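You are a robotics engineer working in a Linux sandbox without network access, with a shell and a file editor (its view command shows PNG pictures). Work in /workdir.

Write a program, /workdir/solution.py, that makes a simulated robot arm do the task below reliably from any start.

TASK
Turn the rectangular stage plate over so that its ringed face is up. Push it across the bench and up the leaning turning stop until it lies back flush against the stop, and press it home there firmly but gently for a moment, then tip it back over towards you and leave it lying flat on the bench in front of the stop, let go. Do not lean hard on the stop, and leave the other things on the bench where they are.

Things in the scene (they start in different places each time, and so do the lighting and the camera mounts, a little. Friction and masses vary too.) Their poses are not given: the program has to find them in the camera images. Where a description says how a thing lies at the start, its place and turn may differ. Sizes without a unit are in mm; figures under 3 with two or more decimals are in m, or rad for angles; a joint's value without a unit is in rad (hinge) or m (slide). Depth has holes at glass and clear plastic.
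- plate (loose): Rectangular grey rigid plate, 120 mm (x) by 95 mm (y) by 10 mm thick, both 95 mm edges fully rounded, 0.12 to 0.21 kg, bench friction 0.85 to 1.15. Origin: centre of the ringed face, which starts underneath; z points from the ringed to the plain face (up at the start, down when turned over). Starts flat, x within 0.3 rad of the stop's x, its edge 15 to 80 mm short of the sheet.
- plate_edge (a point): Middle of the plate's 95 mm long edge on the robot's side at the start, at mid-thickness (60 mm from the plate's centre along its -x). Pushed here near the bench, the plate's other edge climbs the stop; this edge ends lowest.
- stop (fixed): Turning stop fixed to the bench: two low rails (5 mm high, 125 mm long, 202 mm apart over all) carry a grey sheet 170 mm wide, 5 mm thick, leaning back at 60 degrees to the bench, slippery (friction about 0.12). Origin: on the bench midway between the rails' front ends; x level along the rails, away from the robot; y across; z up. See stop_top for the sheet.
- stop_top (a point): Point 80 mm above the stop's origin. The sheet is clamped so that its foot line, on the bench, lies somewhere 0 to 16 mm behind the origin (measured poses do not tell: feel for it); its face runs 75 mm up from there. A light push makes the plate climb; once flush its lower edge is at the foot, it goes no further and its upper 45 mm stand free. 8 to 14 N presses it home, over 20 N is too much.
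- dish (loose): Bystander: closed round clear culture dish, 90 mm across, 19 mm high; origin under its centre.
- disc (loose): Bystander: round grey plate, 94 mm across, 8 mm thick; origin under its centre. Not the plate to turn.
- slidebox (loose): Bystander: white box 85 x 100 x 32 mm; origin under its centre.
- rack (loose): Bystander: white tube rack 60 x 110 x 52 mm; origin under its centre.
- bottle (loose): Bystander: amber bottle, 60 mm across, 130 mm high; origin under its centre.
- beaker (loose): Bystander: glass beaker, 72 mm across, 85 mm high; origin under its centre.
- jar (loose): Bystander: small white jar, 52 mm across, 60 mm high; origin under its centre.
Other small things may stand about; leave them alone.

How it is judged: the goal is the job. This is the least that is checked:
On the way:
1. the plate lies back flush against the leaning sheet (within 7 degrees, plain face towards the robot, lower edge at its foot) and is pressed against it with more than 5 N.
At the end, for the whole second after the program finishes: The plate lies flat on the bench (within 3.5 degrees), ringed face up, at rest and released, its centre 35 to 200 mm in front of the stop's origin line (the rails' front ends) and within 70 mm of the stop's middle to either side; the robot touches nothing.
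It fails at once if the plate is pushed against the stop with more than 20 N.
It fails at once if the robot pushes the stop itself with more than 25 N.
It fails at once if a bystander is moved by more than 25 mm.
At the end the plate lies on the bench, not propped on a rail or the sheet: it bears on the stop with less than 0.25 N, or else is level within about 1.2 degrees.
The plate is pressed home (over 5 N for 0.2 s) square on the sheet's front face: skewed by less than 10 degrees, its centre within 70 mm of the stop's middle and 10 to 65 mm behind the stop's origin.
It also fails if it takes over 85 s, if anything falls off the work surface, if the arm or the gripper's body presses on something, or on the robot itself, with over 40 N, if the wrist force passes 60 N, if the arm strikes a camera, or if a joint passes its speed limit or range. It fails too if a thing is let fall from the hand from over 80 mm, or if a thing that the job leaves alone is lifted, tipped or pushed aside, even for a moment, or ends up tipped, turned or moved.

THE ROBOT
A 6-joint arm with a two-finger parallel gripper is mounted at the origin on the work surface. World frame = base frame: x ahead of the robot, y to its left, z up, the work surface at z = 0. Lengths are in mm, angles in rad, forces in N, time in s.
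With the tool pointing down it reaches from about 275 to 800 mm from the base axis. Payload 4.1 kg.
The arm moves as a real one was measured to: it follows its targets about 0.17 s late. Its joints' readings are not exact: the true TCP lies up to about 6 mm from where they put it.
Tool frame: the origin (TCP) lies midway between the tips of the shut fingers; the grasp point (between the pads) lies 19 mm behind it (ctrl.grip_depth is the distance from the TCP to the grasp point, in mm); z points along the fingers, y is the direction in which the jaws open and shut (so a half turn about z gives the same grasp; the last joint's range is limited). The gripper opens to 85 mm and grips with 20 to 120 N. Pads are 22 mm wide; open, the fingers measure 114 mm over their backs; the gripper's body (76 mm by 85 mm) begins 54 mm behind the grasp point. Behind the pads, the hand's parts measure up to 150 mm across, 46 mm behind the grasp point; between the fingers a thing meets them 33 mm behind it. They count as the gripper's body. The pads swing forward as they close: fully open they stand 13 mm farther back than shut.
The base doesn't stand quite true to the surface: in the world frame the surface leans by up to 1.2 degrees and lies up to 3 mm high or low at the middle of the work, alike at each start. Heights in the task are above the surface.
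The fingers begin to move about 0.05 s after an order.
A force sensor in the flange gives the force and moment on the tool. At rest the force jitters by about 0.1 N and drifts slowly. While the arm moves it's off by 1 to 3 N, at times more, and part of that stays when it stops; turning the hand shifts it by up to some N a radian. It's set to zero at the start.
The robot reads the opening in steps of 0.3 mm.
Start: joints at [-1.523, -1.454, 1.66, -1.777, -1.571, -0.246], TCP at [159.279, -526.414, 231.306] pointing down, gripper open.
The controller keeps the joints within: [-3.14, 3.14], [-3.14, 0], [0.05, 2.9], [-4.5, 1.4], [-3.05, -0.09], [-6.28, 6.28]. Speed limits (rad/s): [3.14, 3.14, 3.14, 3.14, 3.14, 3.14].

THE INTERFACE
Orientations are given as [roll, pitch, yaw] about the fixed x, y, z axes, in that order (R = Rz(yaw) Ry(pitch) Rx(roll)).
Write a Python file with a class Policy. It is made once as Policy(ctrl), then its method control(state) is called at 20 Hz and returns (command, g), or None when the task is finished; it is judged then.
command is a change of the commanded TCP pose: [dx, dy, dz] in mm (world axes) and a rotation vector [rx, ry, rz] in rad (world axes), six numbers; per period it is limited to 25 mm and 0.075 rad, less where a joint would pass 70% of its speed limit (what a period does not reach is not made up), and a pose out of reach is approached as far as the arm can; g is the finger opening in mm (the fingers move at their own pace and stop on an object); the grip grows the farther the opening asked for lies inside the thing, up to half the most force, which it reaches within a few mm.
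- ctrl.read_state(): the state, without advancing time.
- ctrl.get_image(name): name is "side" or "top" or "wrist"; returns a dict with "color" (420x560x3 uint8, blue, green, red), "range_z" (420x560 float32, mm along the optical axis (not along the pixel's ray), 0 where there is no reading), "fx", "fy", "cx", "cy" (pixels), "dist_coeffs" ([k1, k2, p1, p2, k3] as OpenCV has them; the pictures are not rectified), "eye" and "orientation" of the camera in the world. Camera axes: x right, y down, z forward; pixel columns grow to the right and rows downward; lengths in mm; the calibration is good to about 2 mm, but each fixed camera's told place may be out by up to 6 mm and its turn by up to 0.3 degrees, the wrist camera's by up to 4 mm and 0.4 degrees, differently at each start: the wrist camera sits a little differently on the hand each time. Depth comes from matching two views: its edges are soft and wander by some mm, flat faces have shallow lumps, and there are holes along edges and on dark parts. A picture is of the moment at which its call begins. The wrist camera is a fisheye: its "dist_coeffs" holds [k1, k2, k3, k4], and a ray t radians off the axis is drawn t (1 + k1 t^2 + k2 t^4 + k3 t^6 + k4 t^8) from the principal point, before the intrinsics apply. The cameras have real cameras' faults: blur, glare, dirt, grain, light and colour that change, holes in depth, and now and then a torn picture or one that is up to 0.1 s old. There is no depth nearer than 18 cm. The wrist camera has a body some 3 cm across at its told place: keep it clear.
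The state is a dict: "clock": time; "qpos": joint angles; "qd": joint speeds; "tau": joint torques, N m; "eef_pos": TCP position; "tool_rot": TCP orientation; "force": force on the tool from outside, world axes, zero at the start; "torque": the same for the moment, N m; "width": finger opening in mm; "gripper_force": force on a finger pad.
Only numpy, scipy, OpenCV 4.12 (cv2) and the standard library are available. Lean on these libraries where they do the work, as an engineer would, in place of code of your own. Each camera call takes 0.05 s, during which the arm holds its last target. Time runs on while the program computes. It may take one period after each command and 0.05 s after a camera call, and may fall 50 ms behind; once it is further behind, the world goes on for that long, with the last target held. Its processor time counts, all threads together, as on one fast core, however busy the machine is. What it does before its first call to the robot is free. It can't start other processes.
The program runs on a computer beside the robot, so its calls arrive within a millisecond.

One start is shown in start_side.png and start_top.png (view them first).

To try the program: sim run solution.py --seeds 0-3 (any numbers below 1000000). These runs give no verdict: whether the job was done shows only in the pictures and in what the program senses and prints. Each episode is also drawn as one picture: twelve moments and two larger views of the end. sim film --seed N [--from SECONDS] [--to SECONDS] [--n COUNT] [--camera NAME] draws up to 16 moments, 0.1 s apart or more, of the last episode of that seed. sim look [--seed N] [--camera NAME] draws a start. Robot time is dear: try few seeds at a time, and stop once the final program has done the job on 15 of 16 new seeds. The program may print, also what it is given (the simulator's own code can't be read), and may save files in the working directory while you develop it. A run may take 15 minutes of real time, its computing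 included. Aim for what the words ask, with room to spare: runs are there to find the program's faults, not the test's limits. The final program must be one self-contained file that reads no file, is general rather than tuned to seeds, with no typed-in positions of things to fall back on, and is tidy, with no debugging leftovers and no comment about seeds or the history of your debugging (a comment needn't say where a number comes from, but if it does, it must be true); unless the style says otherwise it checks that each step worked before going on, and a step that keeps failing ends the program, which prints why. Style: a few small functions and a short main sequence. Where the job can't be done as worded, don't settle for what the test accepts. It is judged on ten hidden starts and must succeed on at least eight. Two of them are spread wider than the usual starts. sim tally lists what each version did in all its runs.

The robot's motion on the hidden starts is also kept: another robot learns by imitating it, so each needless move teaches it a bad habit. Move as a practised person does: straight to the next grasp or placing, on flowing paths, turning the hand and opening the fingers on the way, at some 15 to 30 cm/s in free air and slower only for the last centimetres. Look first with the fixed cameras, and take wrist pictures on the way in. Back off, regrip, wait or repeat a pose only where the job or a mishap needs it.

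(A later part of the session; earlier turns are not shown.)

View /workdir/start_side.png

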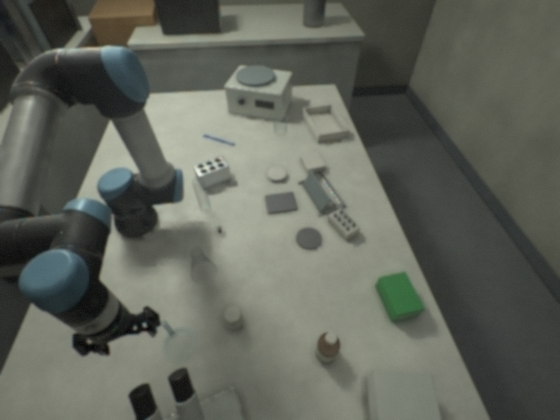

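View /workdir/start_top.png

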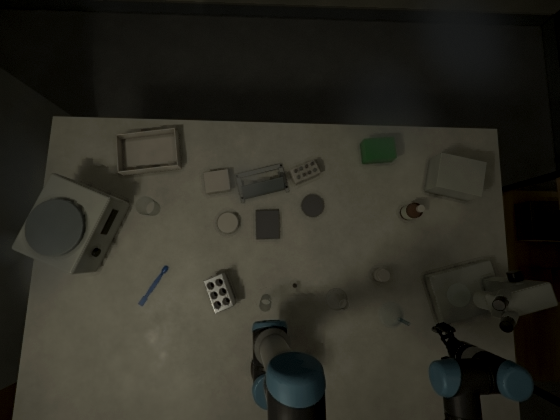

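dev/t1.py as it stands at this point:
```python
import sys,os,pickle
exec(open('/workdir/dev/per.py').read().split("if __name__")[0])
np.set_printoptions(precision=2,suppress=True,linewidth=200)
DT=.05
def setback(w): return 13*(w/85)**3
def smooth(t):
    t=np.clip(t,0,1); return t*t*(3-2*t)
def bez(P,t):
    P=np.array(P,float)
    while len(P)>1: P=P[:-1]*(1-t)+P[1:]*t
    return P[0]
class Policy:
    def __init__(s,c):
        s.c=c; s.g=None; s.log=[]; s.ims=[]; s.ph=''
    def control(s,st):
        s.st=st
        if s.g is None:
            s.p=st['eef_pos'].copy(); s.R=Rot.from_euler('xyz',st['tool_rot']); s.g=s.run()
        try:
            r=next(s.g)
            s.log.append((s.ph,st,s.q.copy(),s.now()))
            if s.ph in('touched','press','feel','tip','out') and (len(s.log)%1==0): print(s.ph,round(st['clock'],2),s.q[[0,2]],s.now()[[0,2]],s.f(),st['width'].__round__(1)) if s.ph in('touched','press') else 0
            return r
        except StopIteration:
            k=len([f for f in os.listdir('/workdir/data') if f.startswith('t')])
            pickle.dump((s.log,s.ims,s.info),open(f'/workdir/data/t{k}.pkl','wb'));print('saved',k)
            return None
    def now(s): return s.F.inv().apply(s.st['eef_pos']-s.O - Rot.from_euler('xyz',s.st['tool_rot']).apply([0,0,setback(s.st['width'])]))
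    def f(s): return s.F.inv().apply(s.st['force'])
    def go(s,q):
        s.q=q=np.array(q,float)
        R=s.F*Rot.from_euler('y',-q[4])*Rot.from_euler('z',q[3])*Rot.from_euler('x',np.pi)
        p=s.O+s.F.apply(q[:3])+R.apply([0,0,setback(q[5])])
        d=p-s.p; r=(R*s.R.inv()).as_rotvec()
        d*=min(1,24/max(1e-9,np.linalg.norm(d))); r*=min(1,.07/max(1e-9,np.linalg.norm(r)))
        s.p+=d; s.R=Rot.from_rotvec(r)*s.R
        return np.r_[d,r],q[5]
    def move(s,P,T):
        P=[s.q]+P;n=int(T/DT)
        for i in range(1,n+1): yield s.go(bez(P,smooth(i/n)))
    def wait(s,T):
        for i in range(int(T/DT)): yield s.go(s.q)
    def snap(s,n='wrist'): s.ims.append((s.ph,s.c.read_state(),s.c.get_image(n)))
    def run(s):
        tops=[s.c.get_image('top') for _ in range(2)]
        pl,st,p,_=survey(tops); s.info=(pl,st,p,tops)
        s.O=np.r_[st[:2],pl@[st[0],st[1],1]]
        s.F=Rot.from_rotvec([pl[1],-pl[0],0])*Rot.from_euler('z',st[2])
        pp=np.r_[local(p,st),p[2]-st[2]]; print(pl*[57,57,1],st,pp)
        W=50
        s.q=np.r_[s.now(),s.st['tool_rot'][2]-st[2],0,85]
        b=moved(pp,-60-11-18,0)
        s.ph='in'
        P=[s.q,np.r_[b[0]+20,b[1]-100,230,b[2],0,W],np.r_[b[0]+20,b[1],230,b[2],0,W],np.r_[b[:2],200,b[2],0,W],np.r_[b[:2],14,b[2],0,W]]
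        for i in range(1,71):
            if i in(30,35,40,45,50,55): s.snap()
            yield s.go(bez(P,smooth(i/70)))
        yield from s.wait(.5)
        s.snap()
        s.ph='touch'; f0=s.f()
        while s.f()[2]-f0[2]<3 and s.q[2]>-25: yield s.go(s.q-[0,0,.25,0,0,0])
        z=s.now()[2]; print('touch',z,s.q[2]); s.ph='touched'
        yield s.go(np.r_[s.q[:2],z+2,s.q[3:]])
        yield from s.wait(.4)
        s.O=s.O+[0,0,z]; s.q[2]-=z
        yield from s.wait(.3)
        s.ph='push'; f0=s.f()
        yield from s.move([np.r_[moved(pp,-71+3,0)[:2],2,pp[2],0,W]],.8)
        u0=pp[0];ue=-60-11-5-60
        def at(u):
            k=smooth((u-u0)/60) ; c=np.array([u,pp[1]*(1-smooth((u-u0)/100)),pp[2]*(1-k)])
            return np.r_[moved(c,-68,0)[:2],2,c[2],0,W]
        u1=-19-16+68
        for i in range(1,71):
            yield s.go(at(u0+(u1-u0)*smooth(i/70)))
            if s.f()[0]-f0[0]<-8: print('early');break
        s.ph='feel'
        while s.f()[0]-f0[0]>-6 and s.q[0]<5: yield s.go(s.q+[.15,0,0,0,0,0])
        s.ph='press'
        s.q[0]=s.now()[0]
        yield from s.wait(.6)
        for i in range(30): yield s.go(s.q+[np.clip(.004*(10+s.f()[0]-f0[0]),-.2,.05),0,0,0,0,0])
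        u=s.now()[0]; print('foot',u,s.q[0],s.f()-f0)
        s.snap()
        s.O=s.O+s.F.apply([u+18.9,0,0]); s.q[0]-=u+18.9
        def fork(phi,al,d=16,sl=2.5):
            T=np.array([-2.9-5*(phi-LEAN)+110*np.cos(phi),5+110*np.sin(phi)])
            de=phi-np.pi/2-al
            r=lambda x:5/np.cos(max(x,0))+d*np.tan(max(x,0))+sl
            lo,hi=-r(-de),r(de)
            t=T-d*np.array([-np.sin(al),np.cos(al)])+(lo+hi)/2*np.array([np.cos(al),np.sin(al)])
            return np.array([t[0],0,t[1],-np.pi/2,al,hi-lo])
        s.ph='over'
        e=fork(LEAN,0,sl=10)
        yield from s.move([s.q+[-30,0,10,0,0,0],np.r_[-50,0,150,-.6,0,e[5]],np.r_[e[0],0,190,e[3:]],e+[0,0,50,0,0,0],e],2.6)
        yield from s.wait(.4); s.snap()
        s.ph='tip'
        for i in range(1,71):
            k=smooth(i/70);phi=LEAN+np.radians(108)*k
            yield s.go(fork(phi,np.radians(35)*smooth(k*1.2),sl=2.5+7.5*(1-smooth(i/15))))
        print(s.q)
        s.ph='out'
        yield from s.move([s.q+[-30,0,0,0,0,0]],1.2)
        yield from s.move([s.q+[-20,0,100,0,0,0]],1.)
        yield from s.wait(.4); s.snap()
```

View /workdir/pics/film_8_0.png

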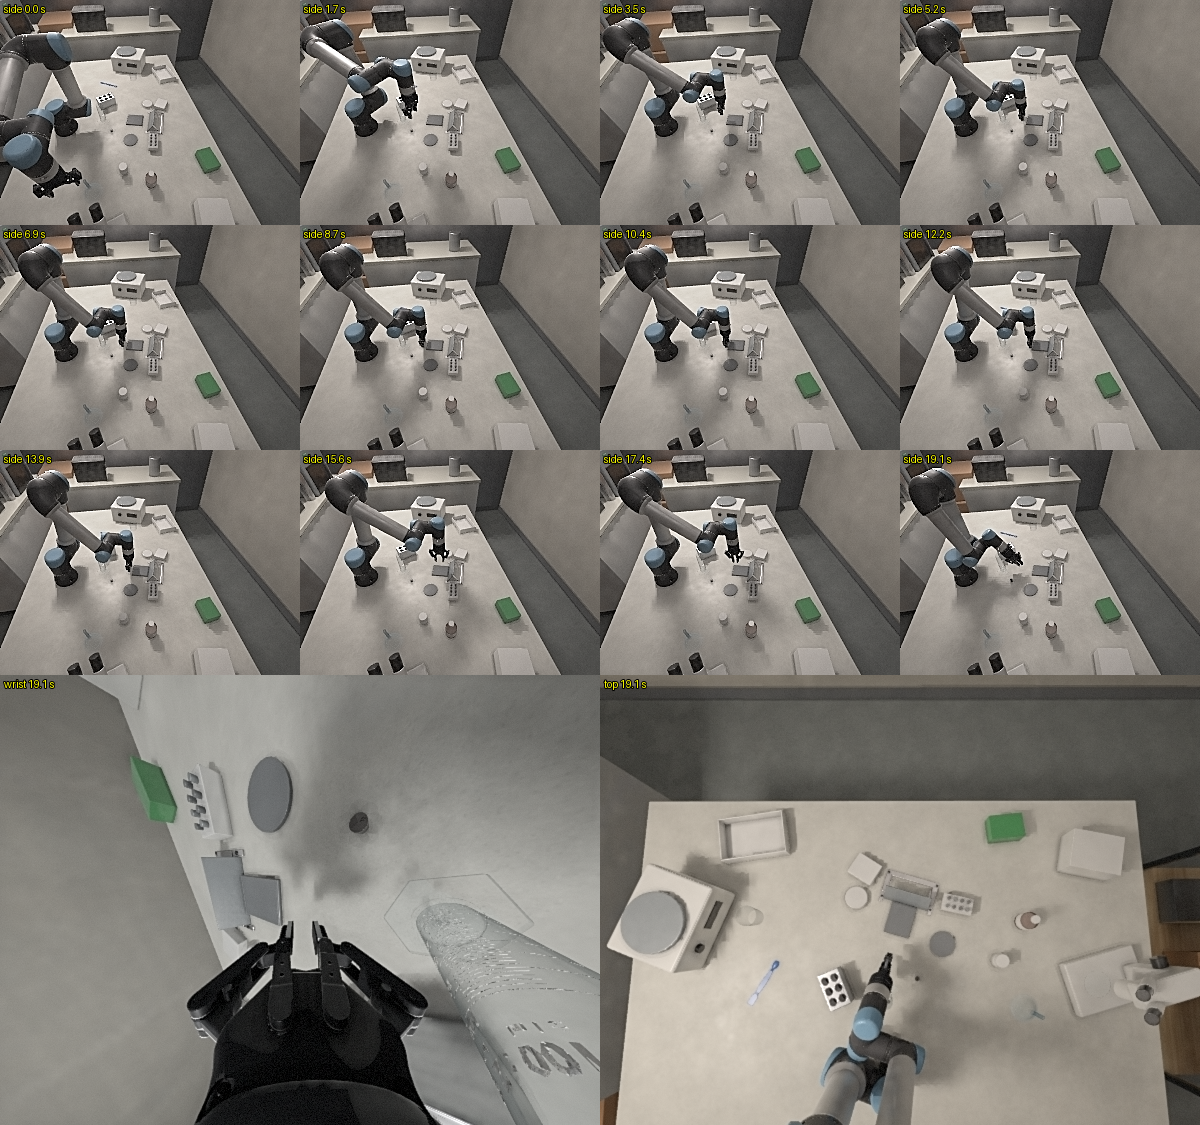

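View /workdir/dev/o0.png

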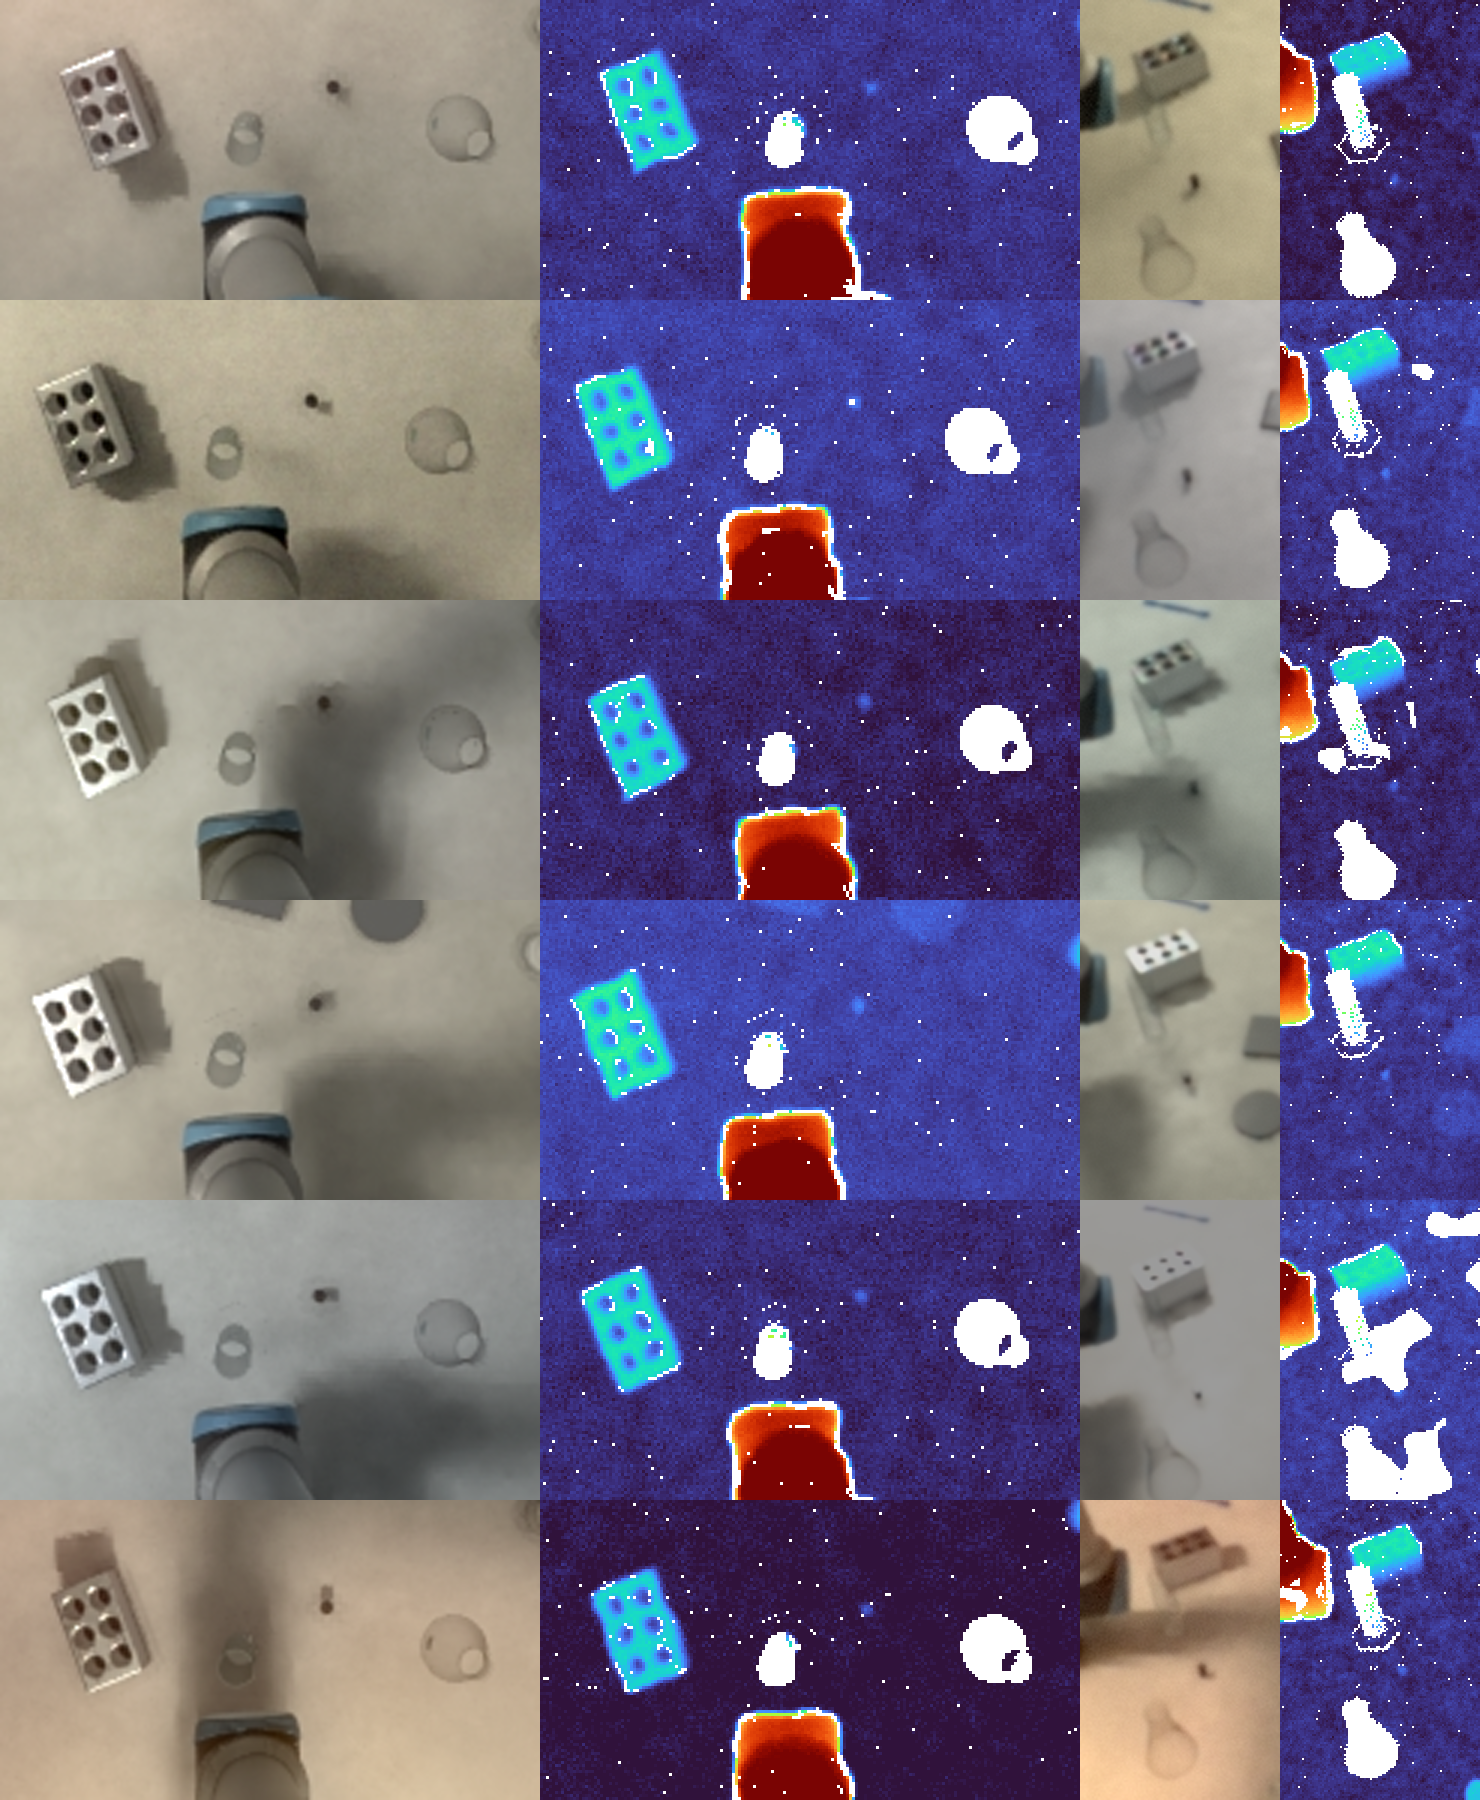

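```bash
cd /workdir; cat > dev/v3.py <<'E'
import pickle,numpy as np,cv2
from scipy.spatial.transform import Rotation as Ro
np.set_printoptions(precision=0,suppress=True)
def ray(im,u,v): return Ro.from_euler('xyz',im['orientation']).apply([(u-im['cx'])/im['fx'],(v-im['cy'])/im['fy'],1])
def atz(im,u,v,z): r=ray(im,u,v); return im['eye']+r*(z-im['eye'][2])/r[2]
d=pickle.load(open('data/g0.pkl','rb'));s=d['side'][0];t=d['top'][0]
print('base',atz(s,201,221,0),atz(t,271.5,293,0))
for z in range(100,260,20): print(z,atz(s,193,189.5,z),atz(t,271,299,z))
print('flask',atz(t,343,293,30));
for z in range(100,220,20): print(z,atz(s,196,260,z),atz(t,350,299,z))
print('stopper',atz(t,301,279,20),'rack',atz(t,233,268,85),atz(t,243,300,85))
E
python3 dev/v3.py
```

```text
base [256.  21.   0.] [248.  22.   0.]
100 [247.  91. 100.] [242.  21. 100.]
120 [251.  69. 120.] [246.  20. 120.]
140 [255.  48. 140.] [249.  20. 140.]
160 [259.  26. 160.] [253.  19. 160.]
180 [263.   4. 180.] [256.  18. 180.]
200 [268. -17. 200.] [260.  18. 200.]
220 [272. -39. 220.] [263.  17. 220.]
240 [276. -61. 240.] [267.  17. 240.]
flask [ 260. -252.   30.]
100 [ 256. -219.  100.] [ 250. -263.  100.]
120 [ 260. -233.  120.] [ 253. -259.  120.]
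140 [ 264. -247.  140.] [ 256. -254.  140.]
160 [ 268. -261.  160.] [ 260. -250.  160.]
180 [ 272. -274.  180.] [ 263. -245.  180.]
200 [ 276. -288.  200.] [ 266. -241.  200.]
stopper [307. -91.  20.] rack [348. 165.  85.] [234. 123.  85.]
```

```bash
cd /workdir; python3 - <<'E'
s=open('dev/t1.py').read()
s=s.replace("""            if s.ph in('touched','press','feel','tip','out')""","""            if 0 and s.ph in('touched','press','feel','tip','out')""")
s=s.replace("return np.r_[moved(c,-68,0)[:2],2,c[2],0,W]","return np.r_[moved(c,-71,0)[:2],np.interp(u,[-75,-45,0],[1.2,3,2]),c[2],0,W]")
s=s.replace("np.r_[moved(pp,-71+3,0)[:2],2,","np.r_[moved(pp,-71,0)[:2],1.2,")
s=s.replace("u1=-19-16+68","u1=-19-10+71").replace("""range(1,71):
            yield s.go(at(u0+(u1-u0)*smooth(i/70)))
            if s.f()[0]-f0[0]<-8: print('early');break""","""range(1,101):
            yield s.go(at(u0+(u1-u0)*smooth(i/100)))
            if s.f()[0]-f0[0]<-12: print('early');return""")
s=s.replace("s.q+[.15,0,0,0,0,0]","s.q+[.25,0,0,0,0,0]")
s=s.replace("""        yield from s.wait(.6)
        for i in range(30): yield s.go(s.q+[np.clip(.004*(10+s.f()[0]-f0[0]),-.2,.05),0,0,0,0,0])
""","""        s.q[0]+=.3
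        yield from s.wait(.3)
        for i in range(30): yield s.go(s.q+np.clip(.015*(10+(s.f()-f0)@[.866,0,-.5]),-.2,.1)*np.array([1,0,.4,0,0,0]))
""")
s=s.replace("d=16","d=20").replace("np.radians(35)","np.radians(18)").replace("np.radians(108)","np.radians(105)").replace("s.q+[-30,0,0,0,0,0]],1.2","s.q+[-20,0,0,0,0,0]],1.2")
open('dev/t1.py','w').write(s)
E
sim run dev/t1.py --seeds 0 --film
cat > dev/pl.py <<'E'
import pickle,sys,numpy as np
from scipy.spatial.transform import Rotation as Rot
np.set_printoptions(precision=2,suppress=True,linewidth=200)
log,ims,info=pickle.load(open(sys.argv[1],'rb'))
F=Rot.from_euler('z',info[1][2])
for i,(ph,st,q,n) in enumerate(log):
    if ph=='press' or i%(8 if ph in('in','touch','over') else 3)==0: print(ph,round(st['clock'],2),q[[0,2]],n[[0,2]],F.inv().apply(st['force']),round(q[5],1),round(st['width'],1))
E
python3 dev/pl.py data/t0.pkl
```

```text
seed 0: ran (29.17 s, 0.12 s of it while the program computed)
  peaks (forces smoothed over 0.04 s; joint_speed as a share of its limit): {'wrist_N': 16.8, 'joint_speed': 0.44}
  printed:
    [0.32 0.2  1.44] [579.19 -45.19  -0.29] [-99.53   5.68   0.03]
    touch -3.92746085987079 -4.75
    foot -19.791416713245802 -18.78390245094015 [-10.4   -0.77   1.83]
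    [-95.5    0.    19.85  -1.57   0.31  49.98]
    saved 0
seed 0 drawn, picture: /workdir/pics/film_9_0.png
1 run
in 0.0 [-261.98  244.03] [-262.2   244.07] [0. 0. 0.] 84.9 85.5
in 0.62 [-246.33  241.67] [-256.38  242.44] [-1.68 -1.47 -0.45] 79.1 81.1
in 1.02 [-218.03  236.96] [-231.61  239.07] [-0.92  0.44 -0.27] 68.4 71.1
in 1.43 [-193.64  229.88] [-203.32  233.51] [-4.4  -2.08 -1.48] 58.8 60.8
in 1.88 [-181.64  215.56] [-185.21  223.38] [-5.89 -3.67 -0.43] 53.0 54.0
in 2.38 [-180.75  185.78] [-180.13  199.88] [-7.53 -4.44 -0.64] 50.7 51.2
in 2.83 [-184.57  135.93] [-182.29  162.58] [-6.84 -4.52  0.94] 50.1 50.2
in 3.33 [-187.62   74.13] [-186.32  101.81] [-6.11 -4.88  0.12] 50.0 49.9
in 3.73 [-188.46   24.65] [-187.92   47.3 ] [-7.41 -4.86 -0.55] 50.0 49.9
in 4.12 [-188.48   14.  ] [-188.53   15.95] [-6.31 -4.87 -0.29] 50.0 49.9
touch 4.53 [-188.48   13.75] [-188.49   14.01] [-6.62 -4.08 -0.39] 50.0 49.9
touch 4.97 [-188.48   11.75] [-188.48   12.77] [-6.86 -4.56 -0.94] 50.0 49.9
touch 5.38 [-188.48    9.75] [-188.48   10.78] [-7.05 -4.28  0.01] 50.0 49.9
touch 5.78 [-188.48    7.75] [-188.48    8.78] [-6.63 -4.67  0.24] 50.0 49.9
touch 6.17 [-188.48    5.75] [-188.48    6.78] [-6.69 -4.08 -0.21] 50.0 49.9
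touch 6.58 [-188.48    3.75] [-188.48    4.78] [-6.8  -4.26 -0.13] 50.0 49.9
touch 6.97 [-188.48    1.75] [-188.48    2.78] [-7.34 -3.9   0.13] 50.0 49.9
touch 7.38 [-188.48   -0.25] [-188.48    0.78] [-6.34 -4.09 -0.22] 50.0 49.9
touch 7.78 [-188.48   -2.25] [-188.48   -1.22] [-6.23 -3.42 -0.4 ] 50.0 49.9
touch 8.18 [-188.48   -4.25] [-188.48   -3.22] [-6.31 -3.72  0.09] 50.0 49.9
touched 8.38 [-188.48   -1.93] [-188.41   -4.  ] [-15.75  -4.55  19.94] 50.0 49.9
touched 8.53 [-188.48   -1.93] [-188.46   -2.73] [-6.71 -4.37  0.04] 50.0 49.9
touched 8.68 [-188.48   -1.93] [-188.47   -2.08] [-6.73 -4.53 -0.32] 50.0 49.9
touched 8.82 [-188.48    2.  ] [-188.46    1.97] [-6.69 -4.37 -0.25] 50.0 49.9
touched 8.97 [-188.48    2.  ] [-188.47    1.99] [-6.43 -4.65 -0.26] 50.0 49.9
push 9.12 [-186.82    1.93] [-188.44    1.99] [-6.81 -4.23  0.08] 50.0 49.9
push 9.28 [-182.79    1.75] [-187.35    1.94] [-7.12 -4.18  0.77] 50.0 49.9
push 9.43 [-177.81    1.53] [-184.16    1.81] [-7.46 -4.7  -0.23] 50.0 49.9
push 9.57 [-173.3     1.32] [-179.64    1.6 ] [-7.34 -4.57 -0.3 ] 50.0 49.9
push 9.72 [-170.69    1.21] [-175.06    1.41] [-6.82 -5.08 -0.71] 50.0 49.9
push 9.88 [-170.33    1.2 ] [-171.82    1.27] [-6.86 -4.5   0.1 ] 50.0 49.9
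push 10.03 [-169.47    1.2 ] [-170.8     1.13] [-10.17  -5.68   1.91] 50.0 49.9
push 10.18 [-167.92    1.2 ] [-169.97    1.13] [-9.04 -4.84  1.75] 50.0 49.9
push 10.32 [-165.73    1.2 ] [-168.65    1.12] [-9.23 -4.62  1.69] 50.0 49.9
push 10.47 [-162.95    1.2 ] [-166.71    1.12] [-9.17 -3.99  1.24] 50.0 49.9
push 10.62 [-159.62    1.2 ] [-164.15    1.13] [-9.3  -4.44  1.75] 50.0 49.9
push 10.78 [-155.78    1.2 ] [-161.04    1.12] [-10.2   -4.51   2.09] 50.0 49.9
push 10.93 [-151.49    1.2 ] [-157.4     1.13] [-10.13  -4.44   1.27] 50.0 49.9
push 11.07 [-146.79    1.2 ] [-153.3     1.14] [-10.8   -4.38   1.47] 50.0 49.9
push 11.22 [-141.72    1.46] [-148.76    1.15] [-10.38  -4.3    2.11] 50.0 49.9
push 11.38 [-136.32    1.78] [-143.79    1.3 ] [-8.53 -4.75 -0.55] 50.0 49.9
push 11.53 [-130.65    2.12] [-138.5     1.57] [-8.1  -4.07 -1.19] 50.0 49.9
push 11.68 [-124.75    2.47] [-132.95    1.89] [-7.76 -5.03 -0.95] 50.0 49.9
push 11.82 [-118.67    2.84] [-127.49    2.06] [-10.69  -4.21  -0.85] 50.0 49.9
push 11.97 [-112.44    2.92] [-121.44    2.42] [-9.57 -4.71 -2.01] 50.0 49.9
push 12.12 [-106.13    2.78] [-115.21    2.63] [-8.83 -4.22 -1.6 ] 50.0 49.9
push 12.28 [-99.76   2.64] [-108.89    2.59] [-10.18  -3.59  -1.78] 50.0 49.9
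push 12.43 [-93.4   2.5] [-102.52    2.47] [-8.94 -3.87 -2.43] 50.0 49.9
push 12.57 [-87.09   2.36] [-96.13   2.37] [-8.86 -3.35 -0.7 ] 50.0 49.9
push 12.72 [-80.86   2.22] [-89.79   2.22] [-8.59 -3.9  -1.37] 50.0 49.9
push 12.88 [-74.78   2.08] [-83.52   2.08] [-8.62 -4.44 -1.3 ] 50.0 49.9
push 13.03 [-68.88   2.  ] [-77.37   1.95] [-8.01 -4.95 -1.42] 50.0 49.9
push 13.18 [-63.2   2. ] [-71.36   1.88] [-8.29 -3.94 -0.85] 50.0 49.9
push 13.32 [-57.8   2. ] [-65.58   1.87] [-8.49 -5.09 -1.01] 50.0 49.9
push 13.47 [-52.73   2.  ] [-60.08   1.86] [-8.93 -4.2  -1.05] 50.0 49.9
push 13.62 [-48.02   2.  ] [-54.89   1.85] [-7.7  -4.98 -1.79] 50.0 49.9
push 13.78 [-43.72   2.  ] [-50.04   1.85] [-7.86 -4.03 -0.94] 50.0 49.9
push 13.93 [-39.88   2.  ] [-45.6    1.84] [-8.56 -4.67 -0.88] 50.0 49.9
push 14.07 [-36.55   2.  ] [-41.59   1.83] [-8.22 -3.82 -1.18] 50.0 49.9
push 14.22 [-33.76   2.  ] [-38.07   1.83] [-8.61 -3.71 -1.05] 50.0 49.9
push 14.38 [-31.57   2.  ] [-35.08   1.83] [-8.12 -4.48 -0.96] 50.0 49.9
push 14.53 [-30.03   2.  ] [-32.67   1.83] [-8.27 -4.44 -0.78] 50.0 49.9
push 14.68 [-29.17   2.  ] [-30.89   1.82] [-7.94 -4.03 -1.94] 50.0 49.9
feel 14.82 [-28.75   2.  ] [-29.76   1.82] [-8.13 -4.13 -1.49] 50.0 49.9
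feel 14.97 [-28.   2.] [-29.18   1.81] [-8.13 -4.13 -1.64] 50.0 49.9
feel 15.12 [-27.25   2.  ] [-28.49   1.82] [-8.72 -4.34 -1.12] 50.0 49.9
feel 15.28 [-26.5   2. ] [-27.75   1.83] [-8.14 -4.66 -1.14] 50.0 49.9
feel 15.43 [-25.75   2.  ] [-27.     1.82] [-7.97 -4.64 -1.23] 50.0 49.9
feel 15.57 [-25.   2.] [-26.26   1.82] [-8.17 -5.12 -1.1 ] 50.0 49.9
feel 15.72 [-24.25   2.  ] [-25.51   1.82] [-7.47 -4.05 -1.4 ] 50.0 49.9
feel 15.88 [-23.5   2. ] [-24.76   1.82] [-8.31 -4.05 -1.28] 50.0 49.9
feel 16.02 [-22.75   2.  ] [-24.01   1.82] [-8.05 -4.02 -1.32] 50.0 49.9
feel 16.18 [-22.   2.] [-23.26   1.82] [-8.47 -3.82 -1.45] 50.0 49.9
feel 16.32 [-21.25   2.  ] [-22.51   1.81] [-8.89 -4.19 -0.92] 50.0 49.9
feel 16.48 [-20.5   2. ] [-21.76   1.82] [-8.4  -3.64 -1.39] 50.0 49.9
feel 16.62 [-19.75   2.  ] [-21.01   1.81] [-8.44 -3.79 -1.56] 50.0 49.9
feel 16.77 [-19.   2.] [-20.26   1.82] [-8.47 -3.81 -1.73] 50.0 49.9
press 16.93 [-19.58   2.  ] [-19.88   1.7 ] [-14.77  -4.57   2.76] 50.0 49.9
press 16.98 [-19.58   2.  ] [-19.8    1.66] [-17.44  -5.03   4.41] 50.0 49.9
press 17.02 [-19.58   2.  ] [-19.82   1.66] [-16.59  -5.05   4.2 ] 50.0 49.9
press 17.07 [-19.58   2.  ] [-19.9   1.7] [-14.6   -4.38   2.8 ] 50.0 49.9
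press 17.12 [-19.58   2.  ] [-19.94   1.73] [-12.93  -4.72   1.87] 50.0 49.9
press 17.18 [-19.51   2.03] [-19.97   1.74] [-12.21  -4.44   1.12] 50.0 49.9
press 17.23 [-19.43   2.06] [-19.99   1.75] [-11.64  -4.71   0.79] 50.0 49.9
press 17.27 [-19.35   2.09] [-20.     1.75] [-11.62  -4.33   0.46] 50.0 49.9
press 17.32 [-19.27   2.12] [-19.99   1.76] [-11.8   -4.6    0.18] 50.0 49.9
press 17.38 [-19.2    2.15] [-19.97   1.76] [-11.93  -4.7    0.55] 50.0 49.9
press 17.43 [-19.13   2.18] [-19.96   1.76] [-12.53  -4.81   0.62] 50.0 49.9
press 17.48 [-19.07   2.2 ] [-19.94   1.77] [-13.17  -4.58   0.66] 50.0 49.9
press 17.52 [-19.02   2.22] [-19.92   1.77] [-13.71  -4.96   0.86] 50.0 49.9
press 17.57 [-18.98   2.24] [-19.9    1.77] [-14.27  -5.26   0.76] 50.0 49.9
press 17.62 [-18.94   2.26] [-19.89   1.77] [-14.56  -5.22   0.69] 50.0 49.9
press 17.68 [-18.9    2.27] [-19.86   1.78] [-14.99  -5.34   0.72] 50.0 49.9
press 17.73 [-18.88   2.28] [-19.85   1.78] [-15.72  -5.06   0.77] 50.0 49.9
press 17.77 [-18.85   2.29] [-19.84   1.78] [-15.65  -4.98   1.11] 50.0 49.9
press 17.82 [-18.83   2.3 ] [-19.83   1.78] [-15.87  -5.2    1.17] 50.0 49.9
press 17.88 [-18.82   2.3 ] [-19.82   1.78] [-16.37  -5.15   1.05] 50.0 49.9
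press 17.93 [-18.81   2.31] [-19.81   1.78] [-16.62  -5.06   1.21] 50.0 49.9
press 17.98 [-18.81   2.31] [-19.81   1.78] [-16.86  -5.02   1.51] 50.0 49.9
press 18.02 [-18.8    2.31] [-19.81   1.78] [-16.54  -5.04   1.72] 50.0 49.9
press 18.07 [-18.79   2.31] [-19.8    1.78] [-16.72  -5.09   1.6 ] 50.0 49.9
press 18.12 [-18.79   2.31] [-19.8    1.79] [-16.96  -5.     1.58] 50.0 49.9
press 18.18 [-18.79   2.32] [-19.79   1.79] [-16.73  -4.97   1.36] 50.0 49.9
press 18.23 [-18.78   2.32] [-19.8    1.78] [-16.97  -5.42   1.59] 50.0 49.9
press 18.27 [-18.78   2.32] [-19.79   1.79] [-17.22  -5.16   1.37] 50.0 49.9
press 18.32 [-18.78   2.32] [-19.79   1.78] [-17.01  -5.3    1.54] 50.0 49.9
press 18.38 [-18.78   2.32] [-19.78   1.79] [-17.35  -5.09   1.62] 50.0 49.9
press 18.43 [-18.78   2.32] [-19.79   1.79] [-17.11  -5.15   1.77] 50.0 49.9
press 18.48 [-18.78   2.32] [-19.79   1.79] [-17.    -5.26   1.6 ] 50.0 49.9
press 18.52 [-18.78   2.32] [-19.79   1.78] [-17.14  -5.29   1.78] 50.0 49.9
press 18.57 [-18.79   2.32] [-19.79   1.78] [-17.15  -5.29   1.85] 50.0 49.9
press 18.62 [-18.78   2.32] [-19.79   1.79] [-17.12  -5.3    1.19] 50.0 49.9
over 19.02 [-24.55   7.65] [-19.73   3.06] [-6.05 -4.72 -0.83] 49.8 49.9
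over 19.43 [-33.04  47.64] [-30.21  22.24] [-6.21 -3.25 -1.22] 48.0 48.7
over 19.82 [-14.49 113.35] [-27.01  79.73] [-5.1  -1.97 -1.54] 44.7 45.6
over 20.23 [ 22.54 141.82] [  3.87 133.01] [-1.55 -0.13 -0.45] 42.8 43.1
over 20.62 [ 43.09 117.87] [ 35.01 133.56] [ 3.75 -0.46 -0.76] 42.3 42.4
over 21.02 [45.92 86.8 ] [ 45.22 101.2 ] [ 3.79 -0.37  0.05] 42.3 42.4
over 21.43 [45.94 80.26] [45.87 81.44] [ 4.66  0.31 -0.11] 42.3 42.4
tip 21.82 [45.56 80.5 ] [45.94 80.28] [ 4.51 -0.04 -0.59] 41.5 42.4
tip 21.98 [43.64 81.7 ] [45.66 80.3 ] [ 4.06 -0.1  -0.26] 37.7 40.6
tip 22.12 [40.14 83.69] [44.25 81.01] [ 4.5  -0.62 -0.52] 32.2 35.9
tip 22.27 [35.11 86.2 ] [41.3  82.65] [ 3.93 -0.6  -0.7 ] 26.7 30.3
tip 22.43 [28.61 88.91] [37.03 85.2 ] [5.82 0.03 0.27] 22.7 25.3
tip 22.57 [20.72 91.46] [31.09 87.9 ] [ 5.06 -0.69  0.45] 20.9 22.2
tip 22.73 [11.6  93.51] [23.74 90.52] [ 5.02 -1.11 -0.32] 19.3 20.3
tip 22.88 [ 1.45 94.76] [15.1  92.75] [ 4.83  0.61 -0.03] 17.6 18.7
tip 23.02 [-9.47 94.92] [ 5.37 94.28] [ 4.25 -1.07 -0.28] 16.0 17.2
tip 23.18 [-20.87  93.82] [-5.24 94.82] [ 3.2  -0.51 -0.75] 15.5 15.6
tip 23.32 [-32.36  91.33] [-16.41  94.19] [ 4.74 -0.41 -0.01] 17.2 15.9
tip 23.48 [-43.61  87.44] [-27.86  92.18] [ 4.67 -0.78  0.14] 18.9 17.8
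tip 23.62 [-54.28  82.23] [-39.18  88.78] [ 4.5  -0.73  0.12] 20.8 19.7
tip 23.77 [-64.04  75.88] [-50.05  84.05] [ 4.02 -0.35  1.06] 22.9 21.5
tip 23.93 [-72.66  68.64] [-60.16  78.12] [ 4.77 -0.86  0.23] 25.2 23.7
tip 24.07 [-79.93  60.82] [-69.24  71.21] [ 4.11 -0.17 -1.2 ] 27.8 25.9
tip 24.23 [-85.74  52.78] [-77.06  63.65] [ 5.35 -0.7   1.2 ] 30.9 28.7
tip 24.38 [-90.05  44.91] [-83.46  55.77] [ 3.92 -0.62  1.12] 34.3 31.8
tip 24.52 [-92.94  37.61] [-88.39  47.93] [ 3.07 -0.75  1.09] 38.0 35.6
tip 24.68 [-94.62  31.24] [-91.86  40.53] [ 2.35 -0.47  1.21] 41.7 39.3
tip 24.82 [-95.38  26.08] [-94.05  33.86] [ 3.42 -0.57 -0.31] 45.1 42.7
tip 24.98 [-95.56  22.36] [-95.2   28.31] [ 3.89 -0.97  0.25] 47.9 46.2
tip 25.12 [-95.52  20.27] [-95.66  24.01] [ 3.63 -0.76  0.07] 49.6 48.7
out 25.27 [-95.61  19.85] [-95.72  21.22] [ 3.36 -0.96  0.53] 50.0 49.9
out 25.43 [-97.11  19.85] [-95.77  20.  ] [ 4.03 -0.54  0.07] 50.0 49.9
out 25.57 [-99.93  19.85] [-96.75  19.78] [ 4.19 -0.87  0.52] 50.0 49.9
out 25.73 [-103.56   19.85] [-99.11  19.71] [ 3.59 -0.95  1.32] 50.0 49.9
out 25.88 [-107.45   19.85] [-102.35   19.74] [ 3.55 -0.64  0.48] 50.0 49.9
out 26.02 [-111.07   19.85] [-105.98   19.84] [ 4.37 -0.37  1.74] 50.0 49.9
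out 26.18 [-113.9    19.85] [-109.66   19.85] [ 4.63 -0.92  0.57] 50.0 49.9
out 26.32 [-115.39   19.85] [-112.74   19.85] [ 4.06 -1.25  0.44] 50.0 49.9
out 26.48 [-116.06   22.65] [-114.7    19.86] [ 4.25 -1.65  0.74] 50.0 49.9
out 26.62 [-118.63   35.48] [-115.84   21.74] [ 4.3  -1.56 -0.31] 50.0 49.9
out 26.77 [-122.54   55.05] [-117.81   31.12] [ 4.38 -1.23  0.12] 50.0 49.9
out 26.93 [-127.     77.33] [-121.01   48.  ] [3.66 0.02 0.09] 50.0 49.9
out 27.07 [-131.18   98.25] [-125.02   68.99] [ 5.2  -0.51  0.67] 50.0 49.9
out 27.23 [-134.29  113.78] [-129.17   90.16] [ 4.25 -0.67  0.68] 50.0 49.9
out 27.38 [-135.5   119.85] [-132.66  107.49] [ 4.77 -0.52  0.89] 50.0 49.9
out 27.52 [-135.5   119.85] [-134.68  117.03] [ 4.23 -0.3   1.3 ] 50.0 49.9
out 27.68 [-135.5   119.85] [-135.32  119.4 ] [ 3.83 -0.4   0.27] 50.0 49.9
```

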